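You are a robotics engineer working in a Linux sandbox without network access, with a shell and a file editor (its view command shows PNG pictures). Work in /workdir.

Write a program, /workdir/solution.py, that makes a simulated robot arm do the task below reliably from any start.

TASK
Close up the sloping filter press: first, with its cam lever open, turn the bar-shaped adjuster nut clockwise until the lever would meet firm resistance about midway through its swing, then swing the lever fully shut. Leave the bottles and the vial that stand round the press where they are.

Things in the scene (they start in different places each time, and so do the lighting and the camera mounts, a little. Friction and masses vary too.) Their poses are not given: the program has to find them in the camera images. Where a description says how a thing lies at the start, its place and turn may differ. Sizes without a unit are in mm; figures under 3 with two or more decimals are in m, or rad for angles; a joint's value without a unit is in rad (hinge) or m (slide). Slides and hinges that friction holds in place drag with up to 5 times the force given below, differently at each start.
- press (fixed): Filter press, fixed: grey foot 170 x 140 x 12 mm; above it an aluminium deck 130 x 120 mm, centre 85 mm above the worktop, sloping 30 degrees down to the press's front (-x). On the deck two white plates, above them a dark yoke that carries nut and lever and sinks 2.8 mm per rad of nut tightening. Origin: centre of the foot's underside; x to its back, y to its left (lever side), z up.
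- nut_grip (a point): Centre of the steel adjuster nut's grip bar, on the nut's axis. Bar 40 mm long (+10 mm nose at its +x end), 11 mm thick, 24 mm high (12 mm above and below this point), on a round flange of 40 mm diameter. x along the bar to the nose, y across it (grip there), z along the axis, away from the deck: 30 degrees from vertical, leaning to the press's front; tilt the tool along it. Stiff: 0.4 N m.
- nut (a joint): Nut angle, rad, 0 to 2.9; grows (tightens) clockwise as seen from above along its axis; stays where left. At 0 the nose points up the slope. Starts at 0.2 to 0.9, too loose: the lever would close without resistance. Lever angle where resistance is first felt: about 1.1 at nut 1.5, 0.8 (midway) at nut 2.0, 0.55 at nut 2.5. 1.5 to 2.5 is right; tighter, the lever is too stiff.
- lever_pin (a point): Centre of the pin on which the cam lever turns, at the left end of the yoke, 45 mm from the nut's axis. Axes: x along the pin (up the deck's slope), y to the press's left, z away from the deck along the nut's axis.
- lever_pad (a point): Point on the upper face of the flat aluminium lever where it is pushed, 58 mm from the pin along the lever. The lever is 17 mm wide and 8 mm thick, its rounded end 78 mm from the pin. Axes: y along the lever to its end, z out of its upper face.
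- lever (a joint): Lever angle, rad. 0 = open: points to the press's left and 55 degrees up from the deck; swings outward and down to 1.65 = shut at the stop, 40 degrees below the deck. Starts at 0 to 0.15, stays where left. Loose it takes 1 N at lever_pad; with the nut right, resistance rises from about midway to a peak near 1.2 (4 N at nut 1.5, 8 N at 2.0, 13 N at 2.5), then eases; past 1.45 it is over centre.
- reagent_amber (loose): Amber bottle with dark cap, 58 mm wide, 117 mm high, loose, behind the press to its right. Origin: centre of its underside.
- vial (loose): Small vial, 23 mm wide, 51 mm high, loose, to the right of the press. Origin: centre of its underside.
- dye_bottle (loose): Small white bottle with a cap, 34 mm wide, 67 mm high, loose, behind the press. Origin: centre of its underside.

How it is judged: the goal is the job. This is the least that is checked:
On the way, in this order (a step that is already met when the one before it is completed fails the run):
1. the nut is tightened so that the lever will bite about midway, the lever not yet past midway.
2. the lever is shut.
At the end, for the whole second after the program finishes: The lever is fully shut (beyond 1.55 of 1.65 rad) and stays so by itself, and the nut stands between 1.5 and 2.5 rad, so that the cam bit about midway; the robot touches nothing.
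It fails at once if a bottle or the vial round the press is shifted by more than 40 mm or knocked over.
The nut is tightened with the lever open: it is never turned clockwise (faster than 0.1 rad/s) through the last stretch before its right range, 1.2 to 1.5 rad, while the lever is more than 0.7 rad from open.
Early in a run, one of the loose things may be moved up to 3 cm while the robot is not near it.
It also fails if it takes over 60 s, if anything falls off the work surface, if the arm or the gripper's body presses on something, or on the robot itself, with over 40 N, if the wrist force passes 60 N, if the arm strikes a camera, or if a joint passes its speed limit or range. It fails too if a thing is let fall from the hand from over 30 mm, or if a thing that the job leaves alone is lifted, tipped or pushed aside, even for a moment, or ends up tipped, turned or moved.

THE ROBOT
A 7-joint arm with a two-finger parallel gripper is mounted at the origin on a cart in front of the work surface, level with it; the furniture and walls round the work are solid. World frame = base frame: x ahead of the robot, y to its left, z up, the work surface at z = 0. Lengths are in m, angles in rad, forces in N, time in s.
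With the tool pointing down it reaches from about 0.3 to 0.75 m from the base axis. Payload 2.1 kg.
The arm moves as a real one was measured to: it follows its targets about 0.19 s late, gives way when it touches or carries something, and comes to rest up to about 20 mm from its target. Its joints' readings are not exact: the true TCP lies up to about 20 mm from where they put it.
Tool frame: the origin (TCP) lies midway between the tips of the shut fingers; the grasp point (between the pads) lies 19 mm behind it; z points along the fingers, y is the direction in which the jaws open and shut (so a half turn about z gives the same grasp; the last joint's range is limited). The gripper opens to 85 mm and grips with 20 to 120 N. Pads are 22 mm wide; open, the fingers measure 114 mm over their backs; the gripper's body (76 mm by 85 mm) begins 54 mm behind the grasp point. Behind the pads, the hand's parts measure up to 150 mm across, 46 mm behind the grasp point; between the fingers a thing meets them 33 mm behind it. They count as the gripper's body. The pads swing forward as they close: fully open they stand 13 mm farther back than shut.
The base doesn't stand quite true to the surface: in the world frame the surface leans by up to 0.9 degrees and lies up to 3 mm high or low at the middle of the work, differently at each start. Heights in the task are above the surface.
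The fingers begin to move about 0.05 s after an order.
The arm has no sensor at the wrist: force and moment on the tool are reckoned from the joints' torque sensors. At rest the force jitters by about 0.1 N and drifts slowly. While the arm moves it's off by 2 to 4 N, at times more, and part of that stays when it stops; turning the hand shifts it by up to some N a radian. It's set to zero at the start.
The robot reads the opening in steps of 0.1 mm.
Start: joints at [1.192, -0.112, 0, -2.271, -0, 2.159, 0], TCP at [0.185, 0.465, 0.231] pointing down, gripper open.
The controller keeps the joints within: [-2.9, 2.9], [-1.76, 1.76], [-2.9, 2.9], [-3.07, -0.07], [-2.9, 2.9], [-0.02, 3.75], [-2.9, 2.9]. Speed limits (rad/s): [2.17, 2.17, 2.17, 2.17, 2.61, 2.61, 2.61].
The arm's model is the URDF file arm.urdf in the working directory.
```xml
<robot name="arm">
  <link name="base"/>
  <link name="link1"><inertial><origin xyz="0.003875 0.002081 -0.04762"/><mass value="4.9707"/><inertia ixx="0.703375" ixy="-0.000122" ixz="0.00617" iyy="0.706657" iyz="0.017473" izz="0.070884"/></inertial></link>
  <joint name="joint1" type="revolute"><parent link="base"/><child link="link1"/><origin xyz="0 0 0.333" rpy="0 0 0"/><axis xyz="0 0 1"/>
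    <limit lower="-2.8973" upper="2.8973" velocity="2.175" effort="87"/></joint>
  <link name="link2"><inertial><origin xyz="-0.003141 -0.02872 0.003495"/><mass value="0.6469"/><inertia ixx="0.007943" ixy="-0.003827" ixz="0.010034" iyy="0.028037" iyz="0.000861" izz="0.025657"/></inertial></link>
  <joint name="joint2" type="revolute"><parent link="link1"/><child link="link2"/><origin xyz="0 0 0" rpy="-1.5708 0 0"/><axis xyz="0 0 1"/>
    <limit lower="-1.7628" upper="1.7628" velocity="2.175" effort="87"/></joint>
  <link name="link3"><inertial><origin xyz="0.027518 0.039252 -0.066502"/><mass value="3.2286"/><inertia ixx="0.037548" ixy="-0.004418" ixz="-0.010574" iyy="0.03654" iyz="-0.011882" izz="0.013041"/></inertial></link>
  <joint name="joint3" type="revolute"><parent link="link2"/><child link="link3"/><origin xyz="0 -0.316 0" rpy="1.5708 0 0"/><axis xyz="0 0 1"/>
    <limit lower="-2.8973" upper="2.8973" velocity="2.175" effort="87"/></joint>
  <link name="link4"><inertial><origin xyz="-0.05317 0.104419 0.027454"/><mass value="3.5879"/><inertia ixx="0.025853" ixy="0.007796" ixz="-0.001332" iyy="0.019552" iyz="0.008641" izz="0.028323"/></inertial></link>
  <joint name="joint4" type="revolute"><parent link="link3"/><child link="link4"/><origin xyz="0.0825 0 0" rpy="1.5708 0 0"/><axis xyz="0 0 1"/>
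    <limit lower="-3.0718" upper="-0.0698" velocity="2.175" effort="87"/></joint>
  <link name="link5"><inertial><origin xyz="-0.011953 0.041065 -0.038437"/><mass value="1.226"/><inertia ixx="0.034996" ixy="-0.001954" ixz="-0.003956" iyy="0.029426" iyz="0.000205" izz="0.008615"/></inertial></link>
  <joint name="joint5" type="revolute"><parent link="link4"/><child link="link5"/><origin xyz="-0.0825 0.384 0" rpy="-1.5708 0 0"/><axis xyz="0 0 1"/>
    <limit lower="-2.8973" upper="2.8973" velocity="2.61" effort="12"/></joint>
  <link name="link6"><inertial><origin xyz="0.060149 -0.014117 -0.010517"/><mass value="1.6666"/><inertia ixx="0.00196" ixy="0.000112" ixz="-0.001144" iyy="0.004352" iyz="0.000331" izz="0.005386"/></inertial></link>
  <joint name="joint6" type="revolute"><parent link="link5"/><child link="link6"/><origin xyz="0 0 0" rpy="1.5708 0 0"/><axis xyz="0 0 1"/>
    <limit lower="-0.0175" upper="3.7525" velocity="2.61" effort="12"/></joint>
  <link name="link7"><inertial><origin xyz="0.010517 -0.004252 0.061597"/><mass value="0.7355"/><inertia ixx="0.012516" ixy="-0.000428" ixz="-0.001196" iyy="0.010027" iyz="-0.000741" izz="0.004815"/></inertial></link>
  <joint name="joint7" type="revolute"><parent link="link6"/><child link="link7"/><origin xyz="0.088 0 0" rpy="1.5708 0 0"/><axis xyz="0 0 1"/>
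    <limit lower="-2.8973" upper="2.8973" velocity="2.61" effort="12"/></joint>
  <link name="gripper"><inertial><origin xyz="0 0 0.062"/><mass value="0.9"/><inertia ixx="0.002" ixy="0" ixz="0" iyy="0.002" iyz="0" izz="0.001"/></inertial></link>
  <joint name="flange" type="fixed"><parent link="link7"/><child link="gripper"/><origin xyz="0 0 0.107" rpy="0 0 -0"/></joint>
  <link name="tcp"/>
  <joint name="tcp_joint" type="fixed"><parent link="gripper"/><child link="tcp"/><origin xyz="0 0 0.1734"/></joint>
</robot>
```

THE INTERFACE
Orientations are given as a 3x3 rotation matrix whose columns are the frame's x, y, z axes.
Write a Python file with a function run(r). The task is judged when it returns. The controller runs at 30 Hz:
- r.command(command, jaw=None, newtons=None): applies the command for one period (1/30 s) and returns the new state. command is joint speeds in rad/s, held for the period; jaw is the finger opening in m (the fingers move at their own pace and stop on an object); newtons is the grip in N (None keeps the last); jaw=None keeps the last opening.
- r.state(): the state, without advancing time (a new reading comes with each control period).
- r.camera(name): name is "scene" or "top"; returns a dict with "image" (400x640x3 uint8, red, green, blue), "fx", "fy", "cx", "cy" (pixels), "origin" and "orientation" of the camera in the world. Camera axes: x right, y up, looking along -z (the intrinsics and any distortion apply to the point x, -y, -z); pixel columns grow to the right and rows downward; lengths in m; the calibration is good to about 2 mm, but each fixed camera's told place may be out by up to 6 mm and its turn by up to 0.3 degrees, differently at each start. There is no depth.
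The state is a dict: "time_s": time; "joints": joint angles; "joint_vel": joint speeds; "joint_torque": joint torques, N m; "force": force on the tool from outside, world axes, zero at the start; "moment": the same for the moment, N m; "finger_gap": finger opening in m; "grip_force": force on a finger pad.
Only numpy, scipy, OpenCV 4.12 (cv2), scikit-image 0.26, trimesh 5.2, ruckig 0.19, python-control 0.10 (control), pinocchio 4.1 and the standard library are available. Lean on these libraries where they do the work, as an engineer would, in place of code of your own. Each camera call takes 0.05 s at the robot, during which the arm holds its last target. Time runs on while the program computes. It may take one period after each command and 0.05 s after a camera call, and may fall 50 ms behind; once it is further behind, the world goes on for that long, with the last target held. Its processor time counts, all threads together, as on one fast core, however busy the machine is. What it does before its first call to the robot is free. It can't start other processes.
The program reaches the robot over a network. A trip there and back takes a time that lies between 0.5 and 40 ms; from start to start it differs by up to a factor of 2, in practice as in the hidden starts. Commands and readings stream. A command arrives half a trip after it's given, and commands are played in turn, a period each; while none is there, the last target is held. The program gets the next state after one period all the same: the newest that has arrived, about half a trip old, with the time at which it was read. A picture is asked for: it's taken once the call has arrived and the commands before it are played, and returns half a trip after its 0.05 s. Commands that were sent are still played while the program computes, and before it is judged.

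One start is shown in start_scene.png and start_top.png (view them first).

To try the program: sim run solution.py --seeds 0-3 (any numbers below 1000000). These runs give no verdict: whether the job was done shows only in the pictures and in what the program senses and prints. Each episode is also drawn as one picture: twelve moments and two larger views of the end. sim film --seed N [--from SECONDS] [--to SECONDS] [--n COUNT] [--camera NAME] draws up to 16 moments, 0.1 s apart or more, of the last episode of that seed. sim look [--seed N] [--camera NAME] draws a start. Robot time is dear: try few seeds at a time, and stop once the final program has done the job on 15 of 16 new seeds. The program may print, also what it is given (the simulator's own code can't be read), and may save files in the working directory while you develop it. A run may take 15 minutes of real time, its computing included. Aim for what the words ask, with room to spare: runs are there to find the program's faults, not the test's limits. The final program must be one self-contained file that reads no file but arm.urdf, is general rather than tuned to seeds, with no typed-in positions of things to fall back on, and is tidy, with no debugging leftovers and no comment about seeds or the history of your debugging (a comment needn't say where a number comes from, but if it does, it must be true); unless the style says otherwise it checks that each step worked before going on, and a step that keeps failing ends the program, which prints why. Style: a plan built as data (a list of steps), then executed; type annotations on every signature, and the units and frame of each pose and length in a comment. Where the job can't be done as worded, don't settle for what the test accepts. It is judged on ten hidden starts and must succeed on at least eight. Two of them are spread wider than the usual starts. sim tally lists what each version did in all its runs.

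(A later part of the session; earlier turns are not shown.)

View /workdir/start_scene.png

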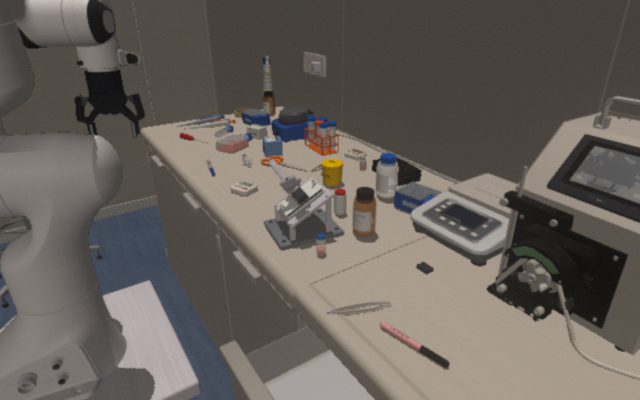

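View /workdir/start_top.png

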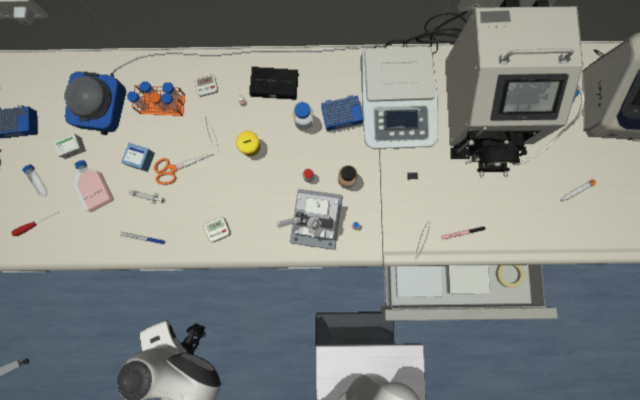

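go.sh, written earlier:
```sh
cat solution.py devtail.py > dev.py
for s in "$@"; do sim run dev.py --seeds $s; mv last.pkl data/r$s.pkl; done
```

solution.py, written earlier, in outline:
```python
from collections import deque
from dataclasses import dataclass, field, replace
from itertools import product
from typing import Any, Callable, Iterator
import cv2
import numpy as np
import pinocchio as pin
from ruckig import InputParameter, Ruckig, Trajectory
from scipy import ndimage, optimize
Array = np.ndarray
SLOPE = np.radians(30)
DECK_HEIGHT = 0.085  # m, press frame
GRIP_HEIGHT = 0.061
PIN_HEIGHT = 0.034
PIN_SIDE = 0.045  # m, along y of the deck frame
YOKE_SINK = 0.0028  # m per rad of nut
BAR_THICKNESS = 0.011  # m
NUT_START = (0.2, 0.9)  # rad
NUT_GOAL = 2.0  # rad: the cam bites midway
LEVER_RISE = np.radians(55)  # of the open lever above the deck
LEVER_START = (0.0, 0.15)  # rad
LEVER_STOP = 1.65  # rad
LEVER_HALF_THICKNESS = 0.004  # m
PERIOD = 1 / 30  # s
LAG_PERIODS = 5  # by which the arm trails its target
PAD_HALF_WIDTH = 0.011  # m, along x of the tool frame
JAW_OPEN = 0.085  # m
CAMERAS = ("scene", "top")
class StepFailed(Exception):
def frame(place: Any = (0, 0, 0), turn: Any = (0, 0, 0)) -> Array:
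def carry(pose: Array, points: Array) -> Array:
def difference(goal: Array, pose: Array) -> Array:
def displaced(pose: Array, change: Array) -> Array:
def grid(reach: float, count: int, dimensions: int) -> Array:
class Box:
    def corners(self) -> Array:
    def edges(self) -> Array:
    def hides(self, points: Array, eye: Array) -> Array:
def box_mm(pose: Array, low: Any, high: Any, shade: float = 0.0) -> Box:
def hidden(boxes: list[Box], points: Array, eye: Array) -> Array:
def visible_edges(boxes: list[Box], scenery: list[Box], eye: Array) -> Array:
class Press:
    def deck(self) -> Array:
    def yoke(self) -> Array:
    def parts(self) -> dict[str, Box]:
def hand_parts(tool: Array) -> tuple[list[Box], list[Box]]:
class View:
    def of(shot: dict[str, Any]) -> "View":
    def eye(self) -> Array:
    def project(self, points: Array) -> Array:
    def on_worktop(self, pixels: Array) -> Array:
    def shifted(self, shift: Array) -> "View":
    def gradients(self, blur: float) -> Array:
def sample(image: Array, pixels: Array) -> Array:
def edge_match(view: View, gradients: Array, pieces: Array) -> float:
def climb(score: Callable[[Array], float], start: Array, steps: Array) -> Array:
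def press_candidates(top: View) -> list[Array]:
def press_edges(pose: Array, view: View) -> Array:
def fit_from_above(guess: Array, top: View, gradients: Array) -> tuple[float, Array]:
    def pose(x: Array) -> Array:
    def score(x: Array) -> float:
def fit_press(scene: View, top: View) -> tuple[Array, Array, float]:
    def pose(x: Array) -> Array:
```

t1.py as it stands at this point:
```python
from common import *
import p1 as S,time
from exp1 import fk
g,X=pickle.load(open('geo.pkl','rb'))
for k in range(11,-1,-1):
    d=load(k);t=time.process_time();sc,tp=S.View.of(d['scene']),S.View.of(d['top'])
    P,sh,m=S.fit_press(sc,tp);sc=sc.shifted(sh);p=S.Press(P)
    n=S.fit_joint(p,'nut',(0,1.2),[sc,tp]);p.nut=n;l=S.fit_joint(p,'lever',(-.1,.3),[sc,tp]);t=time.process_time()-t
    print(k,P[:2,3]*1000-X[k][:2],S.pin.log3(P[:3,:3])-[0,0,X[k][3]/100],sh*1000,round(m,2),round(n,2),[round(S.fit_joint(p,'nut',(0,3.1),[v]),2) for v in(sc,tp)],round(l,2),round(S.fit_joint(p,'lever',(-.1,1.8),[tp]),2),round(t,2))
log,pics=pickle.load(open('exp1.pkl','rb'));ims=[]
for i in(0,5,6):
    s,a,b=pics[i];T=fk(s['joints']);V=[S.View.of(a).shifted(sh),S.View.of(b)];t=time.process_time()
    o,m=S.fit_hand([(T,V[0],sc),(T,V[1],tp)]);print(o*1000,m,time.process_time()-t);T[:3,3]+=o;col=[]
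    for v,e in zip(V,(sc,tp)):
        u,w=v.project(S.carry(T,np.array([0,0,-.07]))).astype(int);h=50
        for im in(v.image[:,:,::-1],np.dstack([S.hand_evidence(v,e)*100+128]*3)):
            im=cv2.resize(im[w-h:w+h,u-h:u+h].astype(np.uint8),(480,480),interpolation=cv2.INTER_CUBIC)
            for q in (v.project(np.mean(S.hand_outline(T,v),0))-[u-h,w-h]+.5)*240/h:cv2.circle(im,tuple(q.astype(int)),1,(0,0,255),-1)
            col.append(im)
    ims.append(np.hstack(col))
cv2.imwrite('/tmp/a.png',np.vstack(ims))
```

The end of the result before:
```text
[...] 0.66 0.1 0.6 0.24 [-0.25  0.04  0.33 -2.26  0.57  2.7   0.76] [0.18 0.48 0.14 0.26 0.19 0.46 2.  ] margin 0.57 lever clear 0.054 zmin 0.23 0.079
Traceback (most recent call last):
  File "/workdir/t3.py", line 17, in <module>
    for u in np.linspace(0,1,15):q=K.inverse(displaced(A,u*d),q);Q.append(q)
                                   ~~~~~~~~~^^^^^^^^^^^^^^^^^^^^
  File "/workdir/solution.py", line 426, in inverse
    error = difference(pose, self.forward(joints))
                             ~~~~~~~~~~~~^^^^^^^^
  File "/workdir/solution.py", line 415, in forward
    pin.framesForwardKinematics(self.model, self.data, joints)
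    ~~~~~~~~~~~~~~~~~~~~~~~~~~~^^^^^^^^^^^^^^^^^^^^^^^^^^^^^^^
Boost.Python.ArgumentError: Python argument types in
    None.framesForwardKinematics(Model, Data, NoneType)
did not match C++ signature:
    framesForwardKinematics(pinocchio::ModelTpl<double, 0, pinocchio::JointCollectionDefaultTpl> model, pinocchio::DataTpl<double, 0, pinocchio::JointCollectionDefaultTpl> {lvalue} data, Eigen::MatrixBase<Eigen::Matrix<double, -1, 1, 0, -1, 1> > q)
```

```bash
cd /workdir; cat > show.py <<'E'
import sys,pickle
from solution import *
np.set_printoptions(precision=1,suppress=True,linewidth=190)
L=pickle.load(open(f'data/r{sys.argv[1]}.pkl','rb'));t0,t1,n=float(sys.argv[2]),float(sys.argv[3]),int(sys.argv[4])
class R:
    def state(s):return L['log'][0][0]
j=Job(Arm(R()));j.press=Press(**L['press']);j.half_turn=L['half'];D=j.press.deck;Di=np.linalg.inv(D)
for s,tg,off,trim,goal in [l for l in L['log'] if t0<=l[0]['time_s']<=t1][::n]:
    j.arm.state=s;j.arm.offset=off;T=j.arm.tool
    print('%.2f'%s['time_s'],'tip',1000*carry(Di,T[:3,3]),'goal',1000*carry(Di,goal[:3,3]),'trim',1000*trim[:3]@D[:3,:3],'tilt',np.degrees(T[:3,2]@D[:3,:2]),'turn %.3f lev %.2f gap %.1f N %.0f'%(j.tool_turn(),j.lever_under_tips(),1000*s['finger_gap'],s['grip_force']),'F',s['force']@D[:3,:3],'Mz %.2f'%(s['moment']@D[:3,2]))
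E
bash go.sh 0; python show.py 0 6 60 6
```

```text
seed 0: ran (38.75 s, 1.31 s of it while the program computed)
  peaks (forces smoothed over 0.04 s; joint_speed as a share of its limit): {'wrist_N': 17.9, 'joint_speed': 0.39}
  printed:
      press [0.58 0.02] -0.34 q [ 0.52 -0.24 -0.45 -2.55 -0.78  2.71 -0.34]
      hand match 0.42
      correct (deck mm) [-2.54 -5.9  -5.07] gap 0.085008
      correct (deck mm) [-2.06 -3.38 -0.07] gap 0.008694
    nut gripped at 0.55 rad
      correct (deck mm) [-1.46  0.68 -0.  ] gap 0.008694
    nut tightened to 2.01 rad
      bar top touched at 79.6 expected 73 49
    lever met its stop at 1.56 rad
    lever seen at 1.65 rad
    the press is closed
       [0.0, 2.9, 6.1, 13.8, 18.0, 26.1, 33.4, 37.4, 37.4]
seed 0 drawn, picture: /workdir/pics/film_14_0.png
1 run
6.01 tip [ -2.3   0.  133.8] goal [  0.   -0.  133.5] trim [-1.3  0.2  4.8] tilt [0. 0.] turn 0.507 lev -0.89 gap 85.0 N 0 F [-5.7 -3.8 -1. ] Mz -0.08
6.85 tip [ -4.7  -6.  128.7] goal [ -2.5  -5.9 128.4] trim [-1.3  0.2  4.8] tilt [0. 0.] turn 0.508 lev -0.95 gap 76.5 N 0 F [-6.3 -3.2 -1.4] Mz -0.14
7.05 tip [ -4.7  -6.  128.7] goal [ -2.5  -5.9 128.4] trim [-1.3  0.2  4.8] tilt [0. 0.] turn 0.508 lev -0.95 gap 54.1 N 0 F [-6.5 -3.4 -1.1] Mz -0.13
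7.25 tip [ -4.7  -6.  128.7] goal [ -2.5  -5.9 128.4] trim [-1.3  0.2  4.8] tilt [0. 0.] turn 0.508 lev -0.95 gap 44.0 N 0 F [-6.6 -3.1 -1.1] Mz -0.14
7.45 tip [ -4.7  -6.  128.7] goal [ -2.4  -5.6 127. ] trim [-0.6  0.2  4.6] tilt [0. 0.] turn 0.508 lev -0.95 gap 44.0 N 0 F [-6.4 -3.6 -1.6] Mz -0.12
7.65 tip [ -3.9  -6.1 128.7] goal [ -1.4  -3.2 117.1] trim [0.2 0.4 4.2] tilt [0.1 0.2] turn 0.510 lev -0.95 gap 44.0 N 0 F [-5.6 -2.6 -1.4] Mz -0.12
7.85 tip [ -5.2  -4.9 123.6] goal [ -0.3  -0.6 105.9] trim [1.1 1.1 1.3] tilt [0.1 0.7] turn 0.521 lev -0.96 gap 44.0 N 0 F [-4.8 -4.1  0.4] Mz -0.01
8.05 tip [ -6.8  -2.5 111.4] goal [ -0.   -0.  103.5] trim [ 3.4  2.2 -2.8] tilt [-0.2  0.5] turn 0.535 lev -0.98 gap 44.0 N 0 F [-5.7 -2.9 -0.3] Mz -0.09
8.25 tip [ -4.2  -0.4 102.1] goal [  0.   -0.  103.5] trim [ 5.8  2.7 -4.2] tilt [-0.3  0. ] turn 0.542 lev -1.00 gap 44.0 N 0 F [-6.8 -5.8  1. ] Mz -0.03
8.45 tip [-0.8  0.3 99.4] goal [  0.   -0.  103.5] trim [ 6.8  2.8 -3. ] tilt [-0.1 -0.2] turn 0.545 lev -1.00 gap 44.0 N 0 F [-6.7 -4.2  0.7] Mz -0.10
8.65 tip [ 0.8  0.7 99.8] goal [  0.    0.  103.2] trim [ 6.8  2.6 -1.5] tilt [-0.  -0.2] turn 0.547 lev -1.00 gap 44.0 N 0 F [-6.7 -4.5 -0.2] Mz -0.09
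8.85 tip [ 0.9  0.7 99.9] goal [  0.  -0. 100.] trim [ 6.5  2.3 -0.1] tilt [-0.  -0.2] turn 0.548 lev -1.00 gap 44.0 N 0 F [-6.9 -4.2 -0.2] Mz -0.10
9.05 tip [ 1.2  1.  99.8] goal [-0.  -0.  92.8] trim [6.1 2.  0.4] tilt [ 0.1 -0.1] turn 0.550 lev -0.99 gap 44.0 N 0 F [-7.7 -5.7 -0.1] Mz -0.09
9.25 tip [ 0.1  0.2 95.5] goal [-0.  -0.  84.8] trim [ 5.7  1.7 -1.1] tilt [0.2 0.2] turn 0.552 lev -1.02 gap 44.0 N 0 F [-6.  -4.5  1.2] Mz -0.05
9.45 tip [-1.  -0.9 86.6] goal [-0.  -0.  76.8] trim [ 5.9  1.8 -3.2] tilt [0.1 0.2] turn 0.552 lev -1.09 gap 44.0 N 0 F [-6.9 -4.6  0.4] Mz -0.09
9.65 tip [-0.9 -0.6 76.4] goal [ 0.  -0.  68.8] trim [ 6.3  2.1 -4.6] tilt [0.  0.1] turn 0.552 lev -1.17 gap 44.0 N 0 F [-6.1 -6.2  0.6] Mz -0.01
9.85 tip [-0.3 -0.  66.7] goal [ 0.   0.  60.8] trim [ 6.6  2.3 -5.2] tilt [ 0. -0.] turn 0.551 lev -1.26 gap 44.0 N 0 F [-4.9 -3.7  0.8] Mz -0.06
10.05 tip [ 0.2  0.2 57.9] goal [ 0.   0.  54.5] trim [ 6.6  2.2 -5.3] tilt [ 0.  -0.1] turn 0.550 lev -1.37 gap 44.0 N 0 F [-7.5 -2.9  0.9] Mz -0.17
10.25 tip [ 0.5  0.4 51.4] goal [ 0.   0.  52.5] trim [ 6.5  2.2 -4.9] tilt [ 0.  -0.1] turn 0.550 lev -1.48 gap 44.0 N 6 F [-8.  -7.8 11.9] Mz -0.07
10.45 tip [ 0.6  0.4 51.5] goal [ 0.  -0.  52.5] trim [ 6.3  2.  -4.3] tilt [ 0.1 -0.1] turn 0.548 lev -1.48 gap 44.0 N 4 F [-8.4 -6.8  8.8] Mz -0.05
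10.65 tip [ 1.1  1.3 51.8] goal [ 0.  -0.  52.5] trim [ 6.2  2.  -4.1] tilt [0.2 0.1] turn 0.549 lev -1.46 gap 41.4 N 3 F [-5.3 -4.   4.7] Mz -0.02
10.85 tip [ 3.5  4.3 53. ] goal [ 0.  -0.  52.5] trim [ 6.2  2.  -4.1] tilt [0.4 0.6] turn 0.549 lev -1.39 gap 31.7 N 5 F [-7.3 -3.6  8.5] Mz -0.08
11.05 tip [ 4.   4.3 54.7] goal [ 0.  -0.  52.5] trim [ 6.2  2.  -4.1] tilt [0.5 0.8] turn 0.551 lev -1.36 gap 22.1 N 7 F [-7.  -4.   9.9] Mz -0.06
11.25 tip [ 3.5  3.3 55.4] goal [ 0.  -0.  52.5] trim [ 6.2  2.  -4.1] tilt [0.5 0.9] turn 0.550 lev -1.36 gap 12.6 N 23 F [-13.7 -12.2  16. ] Mz 0.15
11.45 tip [ 3.1  2.6 55.4] goal [ 0.  -0.  52.5] trim [ 6.2  2.  -4.1] tilt [0.5 0.9] turn 0.548 lev -1.37 gap 11.3 N 30 F [-10.1  -6.8   6.5] Mz 0.22
11.65 tip [ 3.1  2.6 55.4] goal [ 0.  -0.  52.5] trim [ 6.2  2.  -4.1] tilt [0.5 0.9] turn 0.548 lev -1.37 gap 11.3 N 30 F [-10.   -6.6   6.6] Mz 0.23
11.85 tip [ 3.1  2.6 55.4] goal [ 3.1  2.6 55.4] trim [0. 0. 0.] tilt [0.5 0.9] turn 0.548 lev -1.37 gap 11.3 N 30 F [-9.9 -6.6  6.5] Mz 0.23
12.05 tip [ 3.1  2.7 55.6] goal [ 3.1  2.6 55.4] trim [0. 0. 0.] tilt [0.5 0.9] turn 0.549 lev -1.37 gap 8.7 N 125 F [-8.3 -6.7  1.2] Mz 0.29
12.25 tip [ 3.1  2.7 55.6] goal [ 3.1  2.7 55.6] trim [0. 0. 0.] tilt [0.5 0.9] turn 0.549 lev -1.37 gap 8.7 N 125 F [-8.1 -6.3  1.1] Mz 0.29
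12.45 tip [ 3.1  2.7 55.6] goal [ 3.1  2.7 55.6] trim [0. 0. 0.] tilt [0.5 0.9] turn 0.549 lev -1.37 gap 8.7 N 125 F [-8.3 -6.3  1.3] Mz 0.27
12.65 tip [ 3.1  2.7 55.6] goal [ 3.1  2.7 55.6] trim [0. 0. 0.] tilt [0.5 0.9] turn 0.549 lev -1.37 gap 8.7 N 125 F [-8.2 -6.2  1.3] Mz 0.27
12.85 tip [ 3.1  2.7 55.6] goal [ 3.1  2.7 55.6] trim [0. 0. 0.] tilt [0.5 0.9] turn 0.549 lev -1.37 gap 8.7 N 125 F [-8.2 -6.2  1.3] Mz 0.28
13.05 tip [ 3.1  2.7 55.6] goal [ 3.1  2.7 55.6] trim [0. 0. 0.] tilt [0.5 0.9] turn 0.549 lev -1.37 gap 8.7 N 125 F [-8.1 -6.2  1.3] Mz 0.28
13.25 tip [ 3.1  2.7 55.6] goal [ 3.1  2.7 55.6] trim [0. 0. 0.] tilt [0.5 0.9] turn 0.549 lev -1.37 gap 8.7 N 125 F [-8.1 -6.2  1.3] Mz 0.28
13.45 tip [ 3.1  2.7 55.6] goal [ 3.1  2.7 55.6] trim [0. 0. 0.] tilt [0.5 0.9] turn 0.549 lev -1.37 gap 8.7 N 125 F [-8.2 -6.2  1.4] Mz 0.26
13.65 tip [ 3.1  2.7 55.6] goal [ 3.1  2.7 55.6] trim [0. 0. 0.] tilt [0.5 0.9] turn 0.549 lev -1.37 gap 8.7 N 125 F [-8.2 -6.2  1.3] Mz 0.28
13.85 tip [ 1.1 -0.7 55.6] goal [ 1.1 -0.7 55.6] trim [0. 0. 0.] tilt [0.5 0.9] turn 0.549 lev -1.43 gap 8.7 N 125 F [-8.1 -6.2  1.4] Mz 0.28
14.05 tip [ 1.1 -0.7 55.6] goal [ 1.1 -0.7 55.4] trim [0. 0. 0.] tilt [0.5 0.9] turn 0.549 lev -1.43 gap 8.7 N 125 F [-8.3 -6.2  1.5] Mz 0.27
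14.25 tip [ 1.  -0.7 55.5] goal [ 1.1 -0.7 55. ] trim [0. 0. 0.] tilt [0.5 0.9] turn 0.604 lev -1.43 gap 8.7 N 124 F [-4.2 -2.8 -3.7] Mz 0.36
14.45 tip [ 1.1 -0.7 55.1] goal [ 1.1 -0.7 54.6] trim [0. 0. 0.] tilt [0.5 0.8] turn 0.729 lev -1.43 gap 8.7 N 124 F [-4.2 -2.4 -3.8] Mz 0.40
14.65 tip [ 1.1 -0.7 54.7] goal [ 1.1 -0.7 54.2] trim [0. 0. 0.] tilt [0.5 0.8] turn 0.868 lev -1.44 gap 8.7 N 124 F [-4.  -0.4 -5.7] Mz 0.37
14.85 tip [ 1.1 -0.6 54.3] goal [ 1.1 -0.7 53.8] trim [0. 0. 0.] tilt [0.5 0.8] turn 1.008 lev -1.45 gap 8.7 N 124 F [-2.9 -0.8 -4.4] Mz 0.45
15.05 tip [ 1.2 -0.6 53.9] goal [ 1.1 -0.7 53.4] trim [0. 0. 0.] tilt [0.5 0.8] turn 1.148 lev -1.45 gap 8.7 N 124 F [-1.3 -1.7 -2.4] Mz 0.53
15.25 tip [ 1.2 -0.5 53.5] goal [ 1.1 -0.7 53. ] trim [0. 0. 0.] tilt [0.5 0.8] turn 1.289 lev -1.46 gap 8.7 N 124 F [-0.8  0.2 -4.2] Mz 0.47
15.45 tip [ 1.3 -0.5 53.1] goal [ 1.1 -0.7 52.7] trim [0. 0. 0.] tilt [0.5 0.7] turn 1.429 lev -1.46 gap 8.7 N 125 F [-0.7  1.4 -3.6] Mz 0.43
15.65 tip [ 1.4 -0.4 52.7] goal [ 1.1 -0.7 52.3] trim [0. 0. 0.] tilt [0.5 0.7] turn 1.569 lev -1.47 gap 8.7 N 125 F [ 1.4  1.2 -5.4] Mz 0.41
15.85 tip [ 1.4 -0.4 52.3] goal [ 1.1 -0.7 51.9] trim [0. 0. 0.] tilt [0.5 0.7] turn 1.710 lev -1.48 gap 8.7 N 125 F [ 0.7 -0.5 -2.4] Mz 0.52
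16.05 tip [ 1.5 -0.4 51.9] goal [ 1.1 -0.7 51.6] trim [0. 0. 0.] tilt [0.5 0.7] turn 1.846 lev -1.48 gap 8.7 N 125 F [ 2.4 -0.2 -3.2] Mz 0.44
16.25 tip [ 1.5 -0.4 51.7] goal [ 1.1 -0.7 51.4] trim [0. 0. 0.] tilt [0.5 0.7] turn 1.948 lev -1.49 gap 8.7 N 125 F [ 4.3 -0.5 -2. ] Mz 0.41
16.45 tip [ 1.6 -0.4 51.5] goal [ 1.6 -0.4 51.5] trim [0. 0. 0.] tilt [0.5 0.7] turn 2.005 lev -1.49 gap 8.7 N 125 F [ 4.4  0.6 -4.9] Mz 0.37
16.65 tip [ 1.6 -0.4 51.5] goal [ 1.6 -0.4 51.5] trim [0. 0. 0.] tilt [0.5 0.7] turn 2.012 lev -1.49 gap 8.7 N 125 F [ 4.2  1.  -4.7] Mz 0.33
16.85 tip [ 1.6 -0.4 51.5] goal [ 1.6 -0.4 51.5] trim [0. 0. 0.] tilt [0.5 0.7] turn 2.007 lev -1.49 gap 8.7 N 125 F [ 3.4  1.2 -4.9] Mz 0.05
17.05 tip [ 1.6 -0.4 51.5] goal [ 1.6 -0.4 51.5] trim [0. 0. 0.] tilt [0.5 0.7] turn 2.007 lev -1.49 gap 8.7 N 125 F [ 3.5  1.1 -5. ] Mz 0.06
17.25 tip [ 1.6 -0.4 51.5] goal [ 1.6 -0.4 51.5] trim [0. 0. 0.] tilt [0.5 0.7] turn 2.007 lev -1.49 gap 8.7 N 125 F [ 3.3  1.1 -4.9] Mz 0.06
17.45 tip [ 1.6 -0.4 51.5] goal [ 1.6 -0.4 51.5] trim [0. 0. 0.] tilt [0.5 0.7] turn 2.007 lev -1.49 gap 8.7 N 125 F [ 3.5  0.9 -5. ] Mz 0.06
17.65 tip [ 1.6 -0.4 51.5] goal [ 1.6 -0.4 51.5] trim [0. 0. 0.] tilt [0.5 0.7] turn 2.007 lev -1.49 gap 8.7 N 125 F [ 3.3  0.8 -5.2] Mz 0.06
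17.85 tip [ 1.6 -0.4 51.5] goal [ 1.6 -0.4 51.5] trim [0. 0. 0.] tilt [0.5 0.7] turn 2.007 lev -1.49 gap 8.7 N 125 F [ 3.2  0.9 -5.2] Mz 0.06
18.05 tip [ 0.1  0.3 51.4] goal [ 0.1  0.3 51.5] trim [0. 0. 0.] tilt [0.5 0.7] turn 2.007 lev -1.48 gap 10.2 N 52 F [  5.    2.8 -16. ] Mz 0.14
18.25 tip [ 0.1  0.1 51.2] goal [ 0.1  0.3 51.5] trim [0. 0. 0.] tilt [0.4 0.7] turn 2.007 lev -1.49 gap 33.4 N 0 F [ 0.9  0.5 -1.4] Mz -0.01
18.45 tip [ 0.1  0.1 51.2] goal [ 0.1  0.3 51.5] trim [0. 0. 0.] tilt [0.4 0.7] turn 2.007 lev -1.49 gap 44.0 N 0 F [ 1.8 -0.3 -1.3] Mz -0.01
18.65 tip [ 0.1  0.1 51.2] goal [ 0.1  0.3 52.4] trim [-0.   0.1  0.1] tilt [0.4 0.7] turn 2.007 lev -1.49 gap 44.0 N 0 F [ 1.7 -0.1 -1.2] Mz -0.02
18.85 tip [ 0.1  0.1 51.2] goal [ 0.1  0.2 60.4] trim [-0.   0.1  0.4] tilt [0.4 0.7] turn 2.007 lev -1.49 gap 44.0 N 0 F [ 1.5 -0.3 -1.6] Mz -0.01
19.05 tip [ 2.1  1.5 53.5] goal [ 0.1  0.2 75.5] trim [-0.2  0.1  3. ] tilt [0.5 0.9] turn 2.013 lev -1.43 gap 44.0 N 0 F [ 3.  -0.3 -3.1] Mz -0.06
19.25 tip [ 5.7  3.3 66.6] goal [ 0.   0.1 90.5] trim [-1.7 -0.8  8.4] tilt [0.6 0.4] turn 2.014 lev -1.21 gap 44.0 N 0 F [ 2.5  0.7 -1.9] Mz -0.08
19.45 tip [ 6.1  3.8 87.9] goal [ 0.   0.  98.5] trim [-4.1 -2.2 13.1] tilt [0.6 0. ] turn 2.011 lev -1.02 gap 44.0 N 0 F [ 2.9  1.  -1. ] Mz -0.09
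19.65 tip [  3.4   1.4 103.6] goal [ 0.  -0.  99.4] trim [-6.2 -3.4 13.7] tilt [0.5 0.2] turn 2.011 lev -0.97 gap 44.0 N 0 F [2.3 1.1 1.4] Mz -0.08
19.85 tip [ -0.8  -0.6 107.3] goal [ 0.  -0.  99.4] trim [-6.9 -3.6 11.6] tilt [0.2 0.3] turn 2.010 lev -0.98 gap 44.0 N 0 F [ 1.7 -0.2 -0.8] Mz -0.02
20.05 tip [ -2.9  -1.1 106.6] goal [ 0.  -0.  99.4] trim [-6.9 -3.6 11.6] tilt [0.  0.3] turn 2.010 lev -0.99 gap 23.7 N 0 F [2.2 1.2 0.1] Mz -0.10
20.25 tip [ -2.9  -1.1 106.6] goal [ 0.  -0.  99.4] trim [-6.9 -3.6 11.6] tilt [0.  0.3] turn 2.010 lev -0.99 gap 2.2 N 0 F [ 2.3  1.5 -0.1] Mz -0.11
20.45 tip [ -2.9  -1.1 106.6] goal [ 0.  -0.  99.3] trim [-6.5 -3.4 10.7] tilt [0.  0.3] turn 2.010 lev -0.99 gap 1.9 N 0 F [ 2.5  1.4 -0.2] Mz -0.10
20.65 tip [ -3.   -1.1 106.6] goal [ 0. -0. 97.] trim [-5.3 -3.   7.8] tilt [0.  0.3] turn 2.004 lev -0.99 gap 1.9 N 0 F [ 2.9  1.3 -1.3] Mz -0.11
20.85 tip [ -4.8  -1.7 104.5] goal [ 0.   0.  89.8] trim [-3.9 -2.5  4.5] tilt [-0.2  0.1] turn 1.934 lev -1.00 gap 1.9 N 0 F [ 2.4 -0.   0. ] Mz -0.04
21.05 tip [-9.2 -4.  96.9] goal [ 0.  -0.  82.3] trim [-1.2 -1.4  0.5] tilt [-0.8 -0.6] turn 1.779 lev -1.07 gap 1.9 N 0 F [-1.1 -1.   0.3] Mz 0.06
21.25 tip [-7.8 -2.9 86.7] goal [ 0.   0.  79.5] trim [ 2.4  0.1 -2.9] tilt [-1.  -0.6] turn 1.627 lev -1.12 gap 1.9 N 0 F [-0.4  0.   0.2] Mz 0.03
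21.45 tip [-4.8 -0.5 78.7] goal [ 0.   0.  79.4] trim [ 5.   0.9 -4.2] tilt [-0.8 -0.5] turn 1.561 lev -1.15 gap 1.9 N 0 F [-3.7  1.6 -1. ] Mz -0.04
21.65 tip [-2.  1. 76.] goal [ 0.   0.  79.4] trim [ 6.5  0.8 -3.3] tilt [-0.5 -0.4] turn 1.546 lev -1.15 gap 1.9 N 0 F [-2.2  0.4 -1.7] Mz 0.01
21.85 tip [ 0.1  0.7 76.2] goal [ 0.   0.  79.4] trim [ 6.9  0.4 -2. ] tilt [-0.2 -0.3] turn 1.544 lev -1.15 gap 1.9 N 0 F [-1.1  1.4 -0.5] Mz -0.05
22.05 tip [ 0.9  0.  76.2] goal [ 0.   0.  79.4] trim [ 6.7  0.2 -0.7] tilt [-0.1 -0.2] turn 1.545 lev -1.16 gap 1.9 N 0 F [-2.1  0.8  0.5] Mz -0.01
22.25 tip [ 1.2 -0.1 76.2] goal [ 0.   0.  79.4] trim [6.3 0.3 0.6] tilt [-0.1 -0.1] turn 1.546 lev -1.16 gap 1.9 N 0 F [-2.4  0.6 -0.2] Mz -0.00
22.45 tip [ 1.2 -0.  76.2] goal [ 0.   0.  79.4] trim [5.8 0.3 1.8] tilt [-0.1 -0.1] turn 1.552 lev -1.16 gap 1.9 N 0 F [-1.6  1.5 -0.2] Mz -0.05
22.65 tip [ 1.2  0.  76.2] goal [ 0.   0.  79.4] trim [5.3 0.3 3.1] tilt [-0.  -0.1] turn 1.560 lev -1.16 gap 1.9 N 0 F [-1.8  0.3 -1.1] Mz 0.00
22.85 tip [ 1.5  0.2 76.7] goal [ 0.   0.  79.4] trim [4.8 0.3 4.3] tilt [ 0.  -0.1] turn 1.565 lev -1.15 gap 1.9 N 0 F [-1.7  1.3 -0.7] Mz -0.03
23.05 tip [ 2.3  0.5 77.4] goal [ 0.   0.  77.4] trim [4.8 0.3 4.3] tilt [ 0.1 -0. ] turn 1.568 lev -1.14 gap 1.9 N 0 F [-0.8 -1.1 -0.1] Mz 0.07
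23.25 tip [ 2.2  0.5 77.5] goal [ 0. -0. 75.] trim [4.8 0.3 4.3] tilt [ 0.2 -0. ] turn 1.568 lev -1.14 gap 1.9 N 0 F [-1.3 -0.8 -0.2] Mz 0.08
23.45 tip [ 2.5  0.4 77.5] goal [ 0.   0.  72.6] trim [4.8 0.3 4.3] tilt [0.3 0. ] turn 1.569 lev -1.14 gap 1.9 N 0 F [-1.6 -0.1 -0.3] Mz 0.03
23.65 tip [ 3.  -0.1 77.3] goal [ 0.   0.  70.2] trim [4.8 0.3 4.3] tilt [0.4 0.1] turn 1.570 lev -1.15 gap 1.9 N 0 F [-1.2 -1.5 -0.4] Mz 0.10
23.85 tip [ 2.4 -0.4 75.9] goal [ 0.   0.  67.8] trim [4.8 0.3 4.3] tilt [0.4 0.1] turn 1.570 lev -1.17 gap 1.9 N 0 F [-1.1 -0.3 -1.5] Mz 0.05
24.05 tip [ 1.5 -0.6 74.1] goal [ 0.   0.  65.4] trim [4.8 0.3 4.3] tilt [0.3 0.2] turn 1.571 lev -1.19 gap 1.9 N 2 F [-3.1 -0.6  2.3] Mz 0.01
24.25 tip [ 1.4 -0.5 74.1] goal [ 0.  0. 63.] trim [4.8 0.3 4.3] tilt [0.4 0.2] turn 1.571 lev -1.19 gap 1.9 N 2 F [-2.1 -0.9  2.5] Mz 0.01
24.45 tip [ 1.5 -0.5 74.1] goal [ 0.   0.  60.6] trim [4.8 0.3 4.3] tilt [0.5 0.3] turn 1.571 lev -1.19 gap 1.9 N 4 F [-3.1 -2.7  6.2] Mz 0.06
24.65 tip [ 1.5 -0.5 74. ] goal [ 0.   0.  59.8] trim [4.8 0.3 4.3] tilt [0.5 0.3] turn 1.572 lev -1.19 gap 1.9 N 5 F [-4.5 -2.4  9.3] Mz 0.02
24.85 tip [ 1.4 -0.4 74. ] goal [ 0.   0.  60.5] trim [4.4 0.4 0.8] tilt [0.5 0.3] turn 1.572 lev -1.19 gap 1.9 N 6 F [-4.7 -2.8 10.4] Mz 0.02
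25.05 tip [ 1.5 -0.4 73.9] goal [ 0.  0. 70.] trim [ 3.9  0.6 -4.7] tilt [0.5 0.3] turn 1.572 lev -1.19 gap 1.9 N 7 F [-5.4 -3.2 12.3] Mz 0.05
25.25 tip [ 1.5 -0.4 74. ] goal [ 0.   0.  87.1] trim [ 3.3  0.7 -7.5] tilt [0.5 0.4] turn 1.573 lev -1.19 gap 1.9 N 5 F [-4.9 -3.1  8.6] Mz 0.07
25.45 tip [ 2.3  0.8 75.4] goal [ 0.   0.  98.2] trim [ 2.6  0.8 -4.1] tilt [0.4 0.6] turn 1.584 lev -1.16 gap 1.9 N 0 F [-1.2  0.5 -1.4] Mz 0.01
25.65 tip [ 6.5  3.1 83.6] goal [ 0.  -0.  99.4] trim [1.1 0.1 3. ] tilt [0.5 0.5] turn 1.582 lev -1.06 gap 1.9 N 0 F [-0.9  0.3 -1.3] Mz 0.02
25.85 tip [ 7.   3.2 93.4] goal [ 0.  -0.  99.4] trim [-1.8 -1.3  7.5] tilt [0.6 0.3] turn 1.578 lev -1.00 gap 1.9 N 0 F [-1.8 -0.1 -0.9] Mz 0.04
26.05 tip [ 3.8  1.3 98.8] goal [ 0.  -0.  99.4] trim [-4.1 -2.3  8.9] tilt [0.4 0.2] turn 1.575 lev -0.99 gap 1.9 N 0 F [-0.   0.8  0.5] Mz -0.03
26.25 tip [  1.   -0.2 100.5] goal [ 0.  -0.  99.4] trim [-4.4 -2.3  8.9] tilt [0.2 0.2] turn 1.573 lev -1.00 gap 5.0 N 0 F [-1.3 -0.7 -1.3] Mz 0.07
26.45 tip [  0.2  -0.4 100.5] goal [ 0.   0.7 99.2] trim [-4.5 -2.2  8.6] tilt [0.1 0.2] turn 1.572 lev -1.01 gap 5.0 N 0 F [-1.8 -1.3 -1.5] Mz 0.10
26.65 tip [ -0.4   0.7 100.7] goal [ 0.   9.8 96.1] trim [-4.5 -2.   8.1] tilt [0.1 0.2] turn 1.572 lev -0.99 gap 5.0 N 0 F [-2.1 -1.6 -1.7] Mz 0.11
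26.85 tip [ -4.3   9.  102.1] goal [ 0.  28.8 89.6] trim [-3.9 -0.6  6.4] tilt [-0.2  0.6] turn 1.565 lev -0.89 gap 5.0 N 0 F [-2.8 -2.6 -0.3] Mz 0.16
27.05 tip [-6.9 26.4 99.4] goal [ 0.  45.2 84.1] trim [-1.5  2.6  2.3] tilt [-0.4  0.9] turn 1.553 lev -0.66 gap 5.0 N 0 F [-1.5 -0.7 -1.8] Mz 0.06
27.25 tip [-5.1 45.5 90.4] goal [ 0.  50.1 82.5] trim [ 1.   5.4 -2. ] tilt [-0.4  0.6] turn 1.554 lev -0.36 gap 5.0 N 0 F [-1.1  0.8 -1.2] Mz 0.01
27.45 tip [-2.6 53.6 80.9] goal [ 0.  50.1 82.4] trim [ 2.7  5.2 -3.3] tilt [-0.3 -0. ] turn 1.557 lev -0.18 gap 5.0 N 0 F [-0.7  0.9  0.2] Mz -0.01
27.65 tip [-0.5 54.5 77.8] goal [ 0.  50.1 82.4] trim [ 3.3  3.6 -1.9] tilt [-0.2 -0.3] turn 1.562 lev -0.14 gap 5.0 N 0 F [-2.7  0.2 -0.3] Mz 0.02
27.85 tip [-0.1 54.7 78. ] goal [ 0.  50.1 82.4] trim [ 3.4  1.8 -0.2] tilt [-0.2 -0.3] turn 1.566 lev -0.14 gap 5.0 N 0 F [-2.9 -0.5  0.3] Mz 0.06
28.05 tip [-0.1 54.6 78. ] goal [ 0.  50.1 82.4] trim [3.4 0.  1.6] tilt [-0.2 -0.3] turn 1.569 lev -0.14 gap 5.0 N 0 F [-3.  -0.4  0.3] Mz 0.06
28.25 tip [ 0.3 54.1 78. ] goal [ 0.  50.1 82.4] trim [ 3.4 -1.7  3.4] tilt [-0.2 -0.3] turn 1.570 lev -0.15 gap 5.0 N 0 F [-3.  -0.1 -0.6] Mz 0.05
28.45 tip [ 1.9 53.6 79. ] goal [ 0.  50.1 82.4] trim [ 3.1 -3.2  5. ] tilt [-0.  -0.2] turn 1.573 lev -0.17 gap 5.0 N 0 F [-1.7  1.  -1.6] Mz -0.02
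28.65 tip [ 3.7 53.4 80.5] goal [ 0.  50.1 82.4] trim [ 2.  -4.6  6.2] tilt [ 0.1 -0.1] turn 1.576 lev -0.18 gap 5.0 N 0 F [ 0.2  1.9 -1.7] Mz -0.08
28.85 tip [ 3.8 53.  81.3] goal [ 0.  51.1 82.4] trim [ 0.4 -5.8  6.8] tilt [ 0.1 -0. ] turn 1.577 lev -0.19 gap 5.0 N 0 F [-2.2  2.4 -1.4] Mz -0.09
29.05 tip [ 2.5 52.4 81.6] goal [ 0.  57.  81.5] trim [-0.9 -6.7  7.1] tilt [ 0. -0.] turn 1.578 lev -0.21 gap 5.0 N 0 F [-1.1  0.3 -0.9] Mz 0.02
29.25 tip [ 2.  53.4 81.8] goal [ 0.  62.8 80. ] trim [-1.9 -5.5  7.2] tilt [0. 0.] turn 1.576 lev -0.19 gap 5.0 N 0 F [-0.7 -0.8 -1.9] Mz 0.05
29.45 tip [-0.6 58.6 83.2] goal [ 0.  68.6 77.8] trim [-2.3 -3.1  6.4] tilt [0.  0.3] turn 1.570 lev -0.12 gap 5.0 N 0 F [-0.8 -0.7 -1.7] Mz 0.06
29.65 tip [-4.2 64.7 84. ] goal [ 0.  74.3 75. ] trim [-1.4 -0.7  4.3] tilt [-0.1  0.5] turn 1.568 lev -0.04 gap 5.0 N 2 F [-0.3 -3.1 -1.3] Mz 0.08
29.85 tip [-3.9 67.3 82.2] goal [ 0.  78.3 72.4] trim [0.2 2.3 1.2] tilt [-0.  0.] turn 1.568 lev 0.01 gap 5.0 N 2 F [-2.1 -2.2  3.3] Mz 0.02
30.05 tip [-3.9 73.3 77.8] goal [ 0.  83.3 68.6] trim [ 1.7  5.5 -1.9] tilt [-0.  -0.1] turn 1.567 lev 0.13 gap 5.0 N 2 F [-1.7 -4.   2.5] Mz 0.10
30.25 tip [-3.9 80.2 70.9] goal [ 0. 88. 64.] trim [ 3.3  7.8 -4.1] tilt [-0.2 -0.4] turn 1.567 lev 0.28 gap 5.0 N 2 F [-3.6 -2.8  3.9] Mz 0.03
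30.45 tip [-3.8 85.7 63.2] goal [ 0.  92.2 58.8] trim [ 4.9  9.4 -5.1] tilt [-0.3 -0.8] turn 1.568 lev 0.43 gap 5.0 N 2 F [-3.4 -2.5  2.5] Mz -0.01
30.65 tip [-3.8 89.  56.8] goal [ 0.  95.9 53.2] trim [ 6.4 11.  -5.1] tilt [-0.4 -1.2] turn 1.568 lev 0.55 gap 5.0 N 3 F [-5.3 -4.1  5.1] Mz 0.00
30.85 tip [-3.7 90.8 52.2] goal [ 0.  98.9 47.1] trim [ 7.9 13.1 -5.2] tilt [-0.4 -1.4] turn 1.569 lev 0.63 gap 5.0 N 4 F [-4.3 -4.8  6.8] Mz -0.03
31.05 tip [-3.8 92.4 47.3] goal [  0.  101.2  40.6] trim [ 9.4 15.8 -5.9] tilt [-0.4 -1.6] turn 1.571 lev 0.71 gap 5.0 N 4 F [-5.1 -8.2  6.1] Mz 0.02
31.25 tip [-1.7 97.5 42.3] goal [  0.  102.8  33.8] trim [10.7 18.4 -7. ] tilt [-0.2 -1.1] turn 1.573 lev 0.81 gap 5.0 N 4 F [-3.7 -5.9  5.8] Mz -0.04
31.45 tip [  1.  103.6  36.3] goal [  0.  103.7  28.6] trim [10.9 19.3 -8.8] tilt [ 0.  -0.4] turn 1.574 lev 0.90 gap 5.0 N 5 F [-4.8 -7.1  9.8] Mz 0.00
31.65 tip [  2.2 106.5  30.9] goal [  0.  104.2  23.7] trim [ 10.3  18.7 -10.4] tilt [ 0.1 -0. ] turn 1.575 lev 0.99 gap 5.0 N 4 F [-3.7 -6.4 10.7] Mz 0.03
31.85 tip [  3.2 109.2  25.7] goal [  0.  104.3  18.7] trim [  9.2  17.3 -11.9] tilt [0.2 0.4] turn 1.575 lev 1.09 gap 5.0 N 4 F [-1.6 -4.4  8.9] Mz 0.01
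32.05 tip [  3.8 111.   19.6] goal [  0.  103.9  13.6] trim [  7.8  15.  -13.2] tilt [0.2 0.6] turn 1.575 lev 1.19 gap 5.0 N 4 F [-2.6 -3.2  9.8] Mz 0.04
32.25 tip [  4.1 111.5  13.1] goal [  0.  103.1   8.4] trim [  6.2  12.  -14. ] tilt [0.2 0.7] turn 1.575 lev 1.30 gap 5.0 N 3 F [-1.8 -2.4  8.2] Mz 0.06
32.45 tip [  4.  110.6   6.7] goal [  0.  102.    4.1] trim [  4.6   8.9 -14.3] tilt [0.3 0.7] turn 1.573 lev 1.41 gap 5.0 N 3 F [-2.2 -1.1  5.9] Mz 0.04
32.65 tip [  3.8 108.6   1.3] goal [  0.  101.2   1.5] trim [  3.    5.9 -14. ] tilt [0.3 0.6] turn 1.571 lev 1.50 gap 5.0 N 2 F [ 0.9 -2.2  6.6] Mz 0.12
32.85 tip [  3.7 106.8  -1.8] goal [  0.  100.3  -1.1] trim [  1.6   3.3 -13.1] tilt [0.3 0.5] turn 1.570 lev 1.56 gap 5.0 N 4 F [-2.  -0.7 11.9] Mz 0.06
33.05 tip [  3.7 106.7  -1.8] goal [ 0.  99.2 -3.6] trim [  0.1   0.8 -12.5] tilt [0.4 0.5] turn 1.569 lev 1.56 gap 5.0 N 4 F [-2.2 -0.3 12.4] Mz 0.07
33.25 tip [  3.7 106.7  -1.8] goal [  3.7 106.7  -1.8] trim [0. 0. 0.] tilt [0.4 0.5] turn 1.569 lev 1.56 gap 5.0 N 4 F [-2.4  0.2 12.3] Mz 0.05
33.45 tip [  3.8 106.9  -1.6] goal [  3.7 106.7  -1.7] trim [-0. -0. -0.] tilt [0.4 0.6] turn 1.569 lev 1.56 gap 5.0 N 2 F [-2.7 -0.3  8.4] Mz 0.02
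33.65 tip [  3.8 107.   -1.5] goal [  3.7 107.2   3.8] trim [-0.1 -0.1 -0.1] tilt [0.4 0.6] turn 1.569 lev 1.56 gap 5.0 N 2 F [-3.  -0.   6.1] Mz 0.03
33.85 tip [  4.3 107.9  -0.6] goal [  3.7 108.8  22.2] trim [-0.1 -0.2  1.2] tilt [0.5 0.7] turn 1.569 lev 1.54 gap 5.0 N 0 F [-1.3 -1.1  1. ] Mz 0.07
34.05 tip [  8.4 113.1  11.6] goal [  3.7 110.8  46. ] trim [-1.  -0.8  6.8] tilt [0.9 0.9] turn 1.576 lev 1.31 gap 5.0 N 0 F [-1.4  0.9 -2.7] Mz -0.01
34.25 tip [ 10.5 118.   40.3] goal [  3.7 112.9  70. ] trim [-3.4 -2.8 13.8] tilt [0.9 0.4] turn 1.578 lev 0.87 gap 5.0 N 0 F [ 0.1 -0.  -1.1] Mz 0.02
34.45 tip [  9.5 119.   74.2] goal [  3.8 115.   93.6] trim [-6.  -5.4 17.5] tilt [0.7 0.1] turn 1.576 lev 0.51 gap 5.0 N 0 F [-2.1 -0.5  0. ] Mz 0.07
34.65 tip [  6.7 117.2 103.3] goal [  3.8 116.4 110.4] trim [-7.8 -6.9 17.9] tilt [0.4 0. ] turn 1.575 lev 0.26 gap 5.0 N 0 F [0.  1.2 0.2] Mz -0.05
34.85 tip [  3.9 115.6 121.5] goal [  3.8 116.8 114.4] trim [-8.5 -7.1 15.8] tilt [0.1 0.1] turn 1.574 lev 0.14 gap 5.0 N 0 F [-1.2  0.2 -1. ] Mz 0.03
35.05 tip [  1.5 114.  124.5] goal [  3.8 116.8 114.4] trim [-8.2 -6.3 11.8] tilt [-0.   0.2] turn 1.573 lev 0.12 gap 5.0 N 0 F [-0.9  1.1 -1.8] Mz -0.04
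35.25 tip [ -0.3 113.2 123.7] goal [  3.8 116.8 114.4] trim [-6.9 -5.1  8. ] tilt [-0.2  0.1] turn 1.572 lev 0.11 gap 5.0 N 0 F [-1.2  0.2 -1. ] Mz 0.03
35.45 tip [ -1.7 112.7 121.8] goal [  3.8 116.8 114.4] trim [-5.1 -3.6  4.5] tilt [-0.3 -0.1] turn 1.570 lev 0.12 gap 5.0 N 0 F [-1.6 -0.1 -1.2] Mz 0.02
35.65 tip [ -3.8 112.  119. ] goal [  3.7 115.4 114.8] trim [-2.5 -1.8  2. ] tilt [-0.5 -0.3] turn 1.567 lev 0.13 gap 5.0 N 0 F [-0.8  0.3 -1.8] Mz 0.00
35.85 tip [ -3.7 111.4 117.5] goal [  3.4 104.  118.4] trim [ 0.6 -0.2  0.5] tilt [-0.6 -0.5] turn 1.568 lev 0.14 gap 5.0 N 0 F [-3.1 -0.6  1.4] Mz 0.07
36.05 tip [  0.9 104.  115.3] goal [  2.7  82.4 125.2] trim [ 2.9 -0.8  0.7] tilt [-0.6 -0.9] turn 1.573 lev 0.10 gap 5.0 N 0 F [-0.8  1.3 -0.6] Mz -0.04
36.25 tip [  8.2  84.3 116.3] goal [  2.1  59.6 132.4] trim [ 2.4 -4.4  4. ] tilt [-0.5 -1.4] turn 1.576 lev -0.05 gap 5.0 N 0 F [-1.8  0.7 -0.7] Mz -0.01
36.45 tip [ 10.   56.8 125.5] goal [  1.4  36.7 139.6] trim [-0.5 -7.5  8.5] tilt [-0.3 -1.3] turn 1.576 lev -0.34 gap 5.0 N 0 F [-1.2  1.  -1.3] Mz -0.05
36.65 tip [  6.8  29.6 138.5] goal [  0.7  13.9 146.8] trim [-3.5 -8.6 11.2] tilt [-0.3 -0.7] turn 1.575 lev -0.61 gap 5.0 N 0 F [-2.3 -0.4 -1. ] Mz 0.03
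36.85 tip [  2.3   5.9 149.9] goal [  0.2  -4.2 152.5] trim [-5.1 -8.6 11.9] tilt [-0.2 -0. ] turn 1.573 lev -0.81 gap 5.0 N 0 F [-0.9  1.   0.2] Mz -0.04
37.05 tip [ -1.3 -10.9 157.9] goal [  0.   -9.9 154.3] trim [-5.2 -7.8 10.9] tilt [-0.1  0.6] turn 1.573 lev -0.92 gap 5.0 N 0 F [-0.9 -1.2 -1.7] Mz 0.07
37.25 tip [ -3.9 -14.9 161.2] goal [  0.  -10.  154.4] trim [-4.2 -6.1  8.7] tilt [-0.   0.9] turn 1.572 lev -0.94 gap 5.0 N 0 F [ 0.3 -1.2 -0.1] Mz 0.10
```

View /workdir/pics/film_14_0.png

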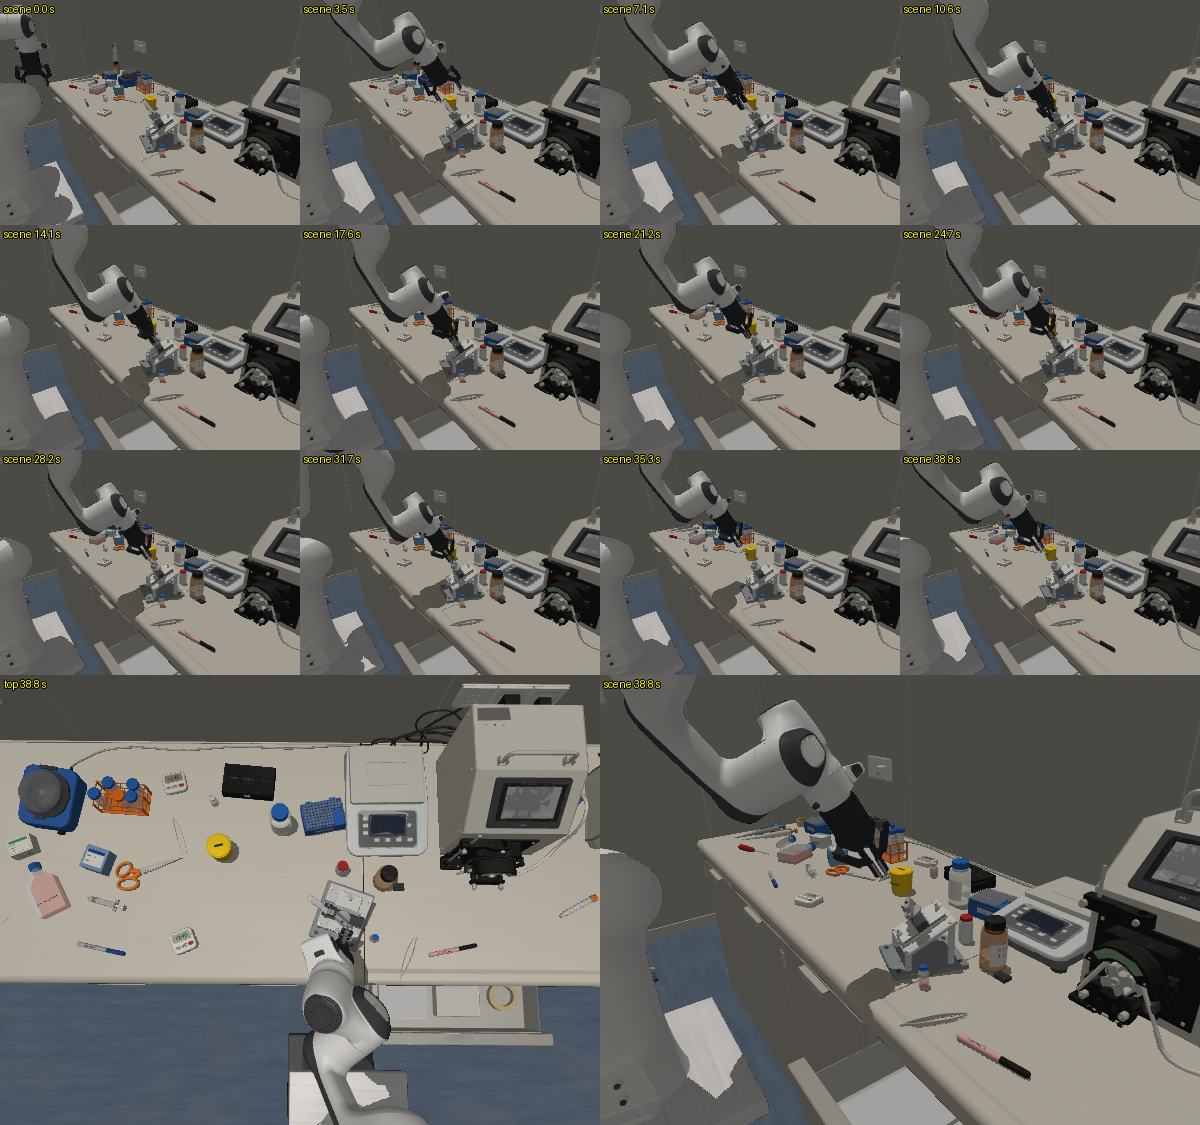

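```bash
cd /workdir; cat > hv.py <<'E'
import sys,pickle
from solution import *
np.set_printoptions(precision=1,suppress=True,linewidth=190)
rows=[]
for k in sys.argv[1:]:
    L=pickle.load(open(f'data/r{k}.pkl','rb'));P=Press(**L['press']);R=P.deck[:3,:3]
    S=[(t,View(**v),View(**e)) for t,v,e in L['hand'][0][0]]
    o,m=fit_hand(S);print(k,o@R*1000,round(m,2),[(lambda a:(a[0]@R*1000,round(a[1],2)))(fit_hand(S[i:i+2])) for i in(0,2)])
    col=[]
    for T,v,e in S:
        T=frame(o)@T;u,w=v.project(carry(T,np.array([0,0,-.05]))).astype(int);h=50
        im=cv2.resize(((v.image[w-h:w+h,u-h:u+h,::-1]/255)**.7*255).astype(np.uint8),(490,490),interpolation=cv2.INTER_CUBIC)
        for q in (v.project(np.mean(hand_outline(T,v),0))-[u-h,w-h]+.5)*245/h:cv2.circle(im,tuple(q.astype(int)),1,(0,0,255),-1)
        for q in (v.project(replace(P,nut=.5).parts()['nut'].edges().mean(1))-[u-h,w-h]+.5)*245/h:cv2.circle(im,tuple(q.astype(int)),1,(0,255,0),-1)
        col.append(im)
    rows.append(np.hstack(col))
cv2.imwrite('/tmp/a.png',np.vstack(rows))
E
python hv.py 0
```

View /tmp/a.png

```text
0 [-2.5 -5.9 -5.1] 0.42 [(array([-3. , -7. , -6.7]), 0.42), (array([-2. , -5.1, -4.6]), 0.46)]
```

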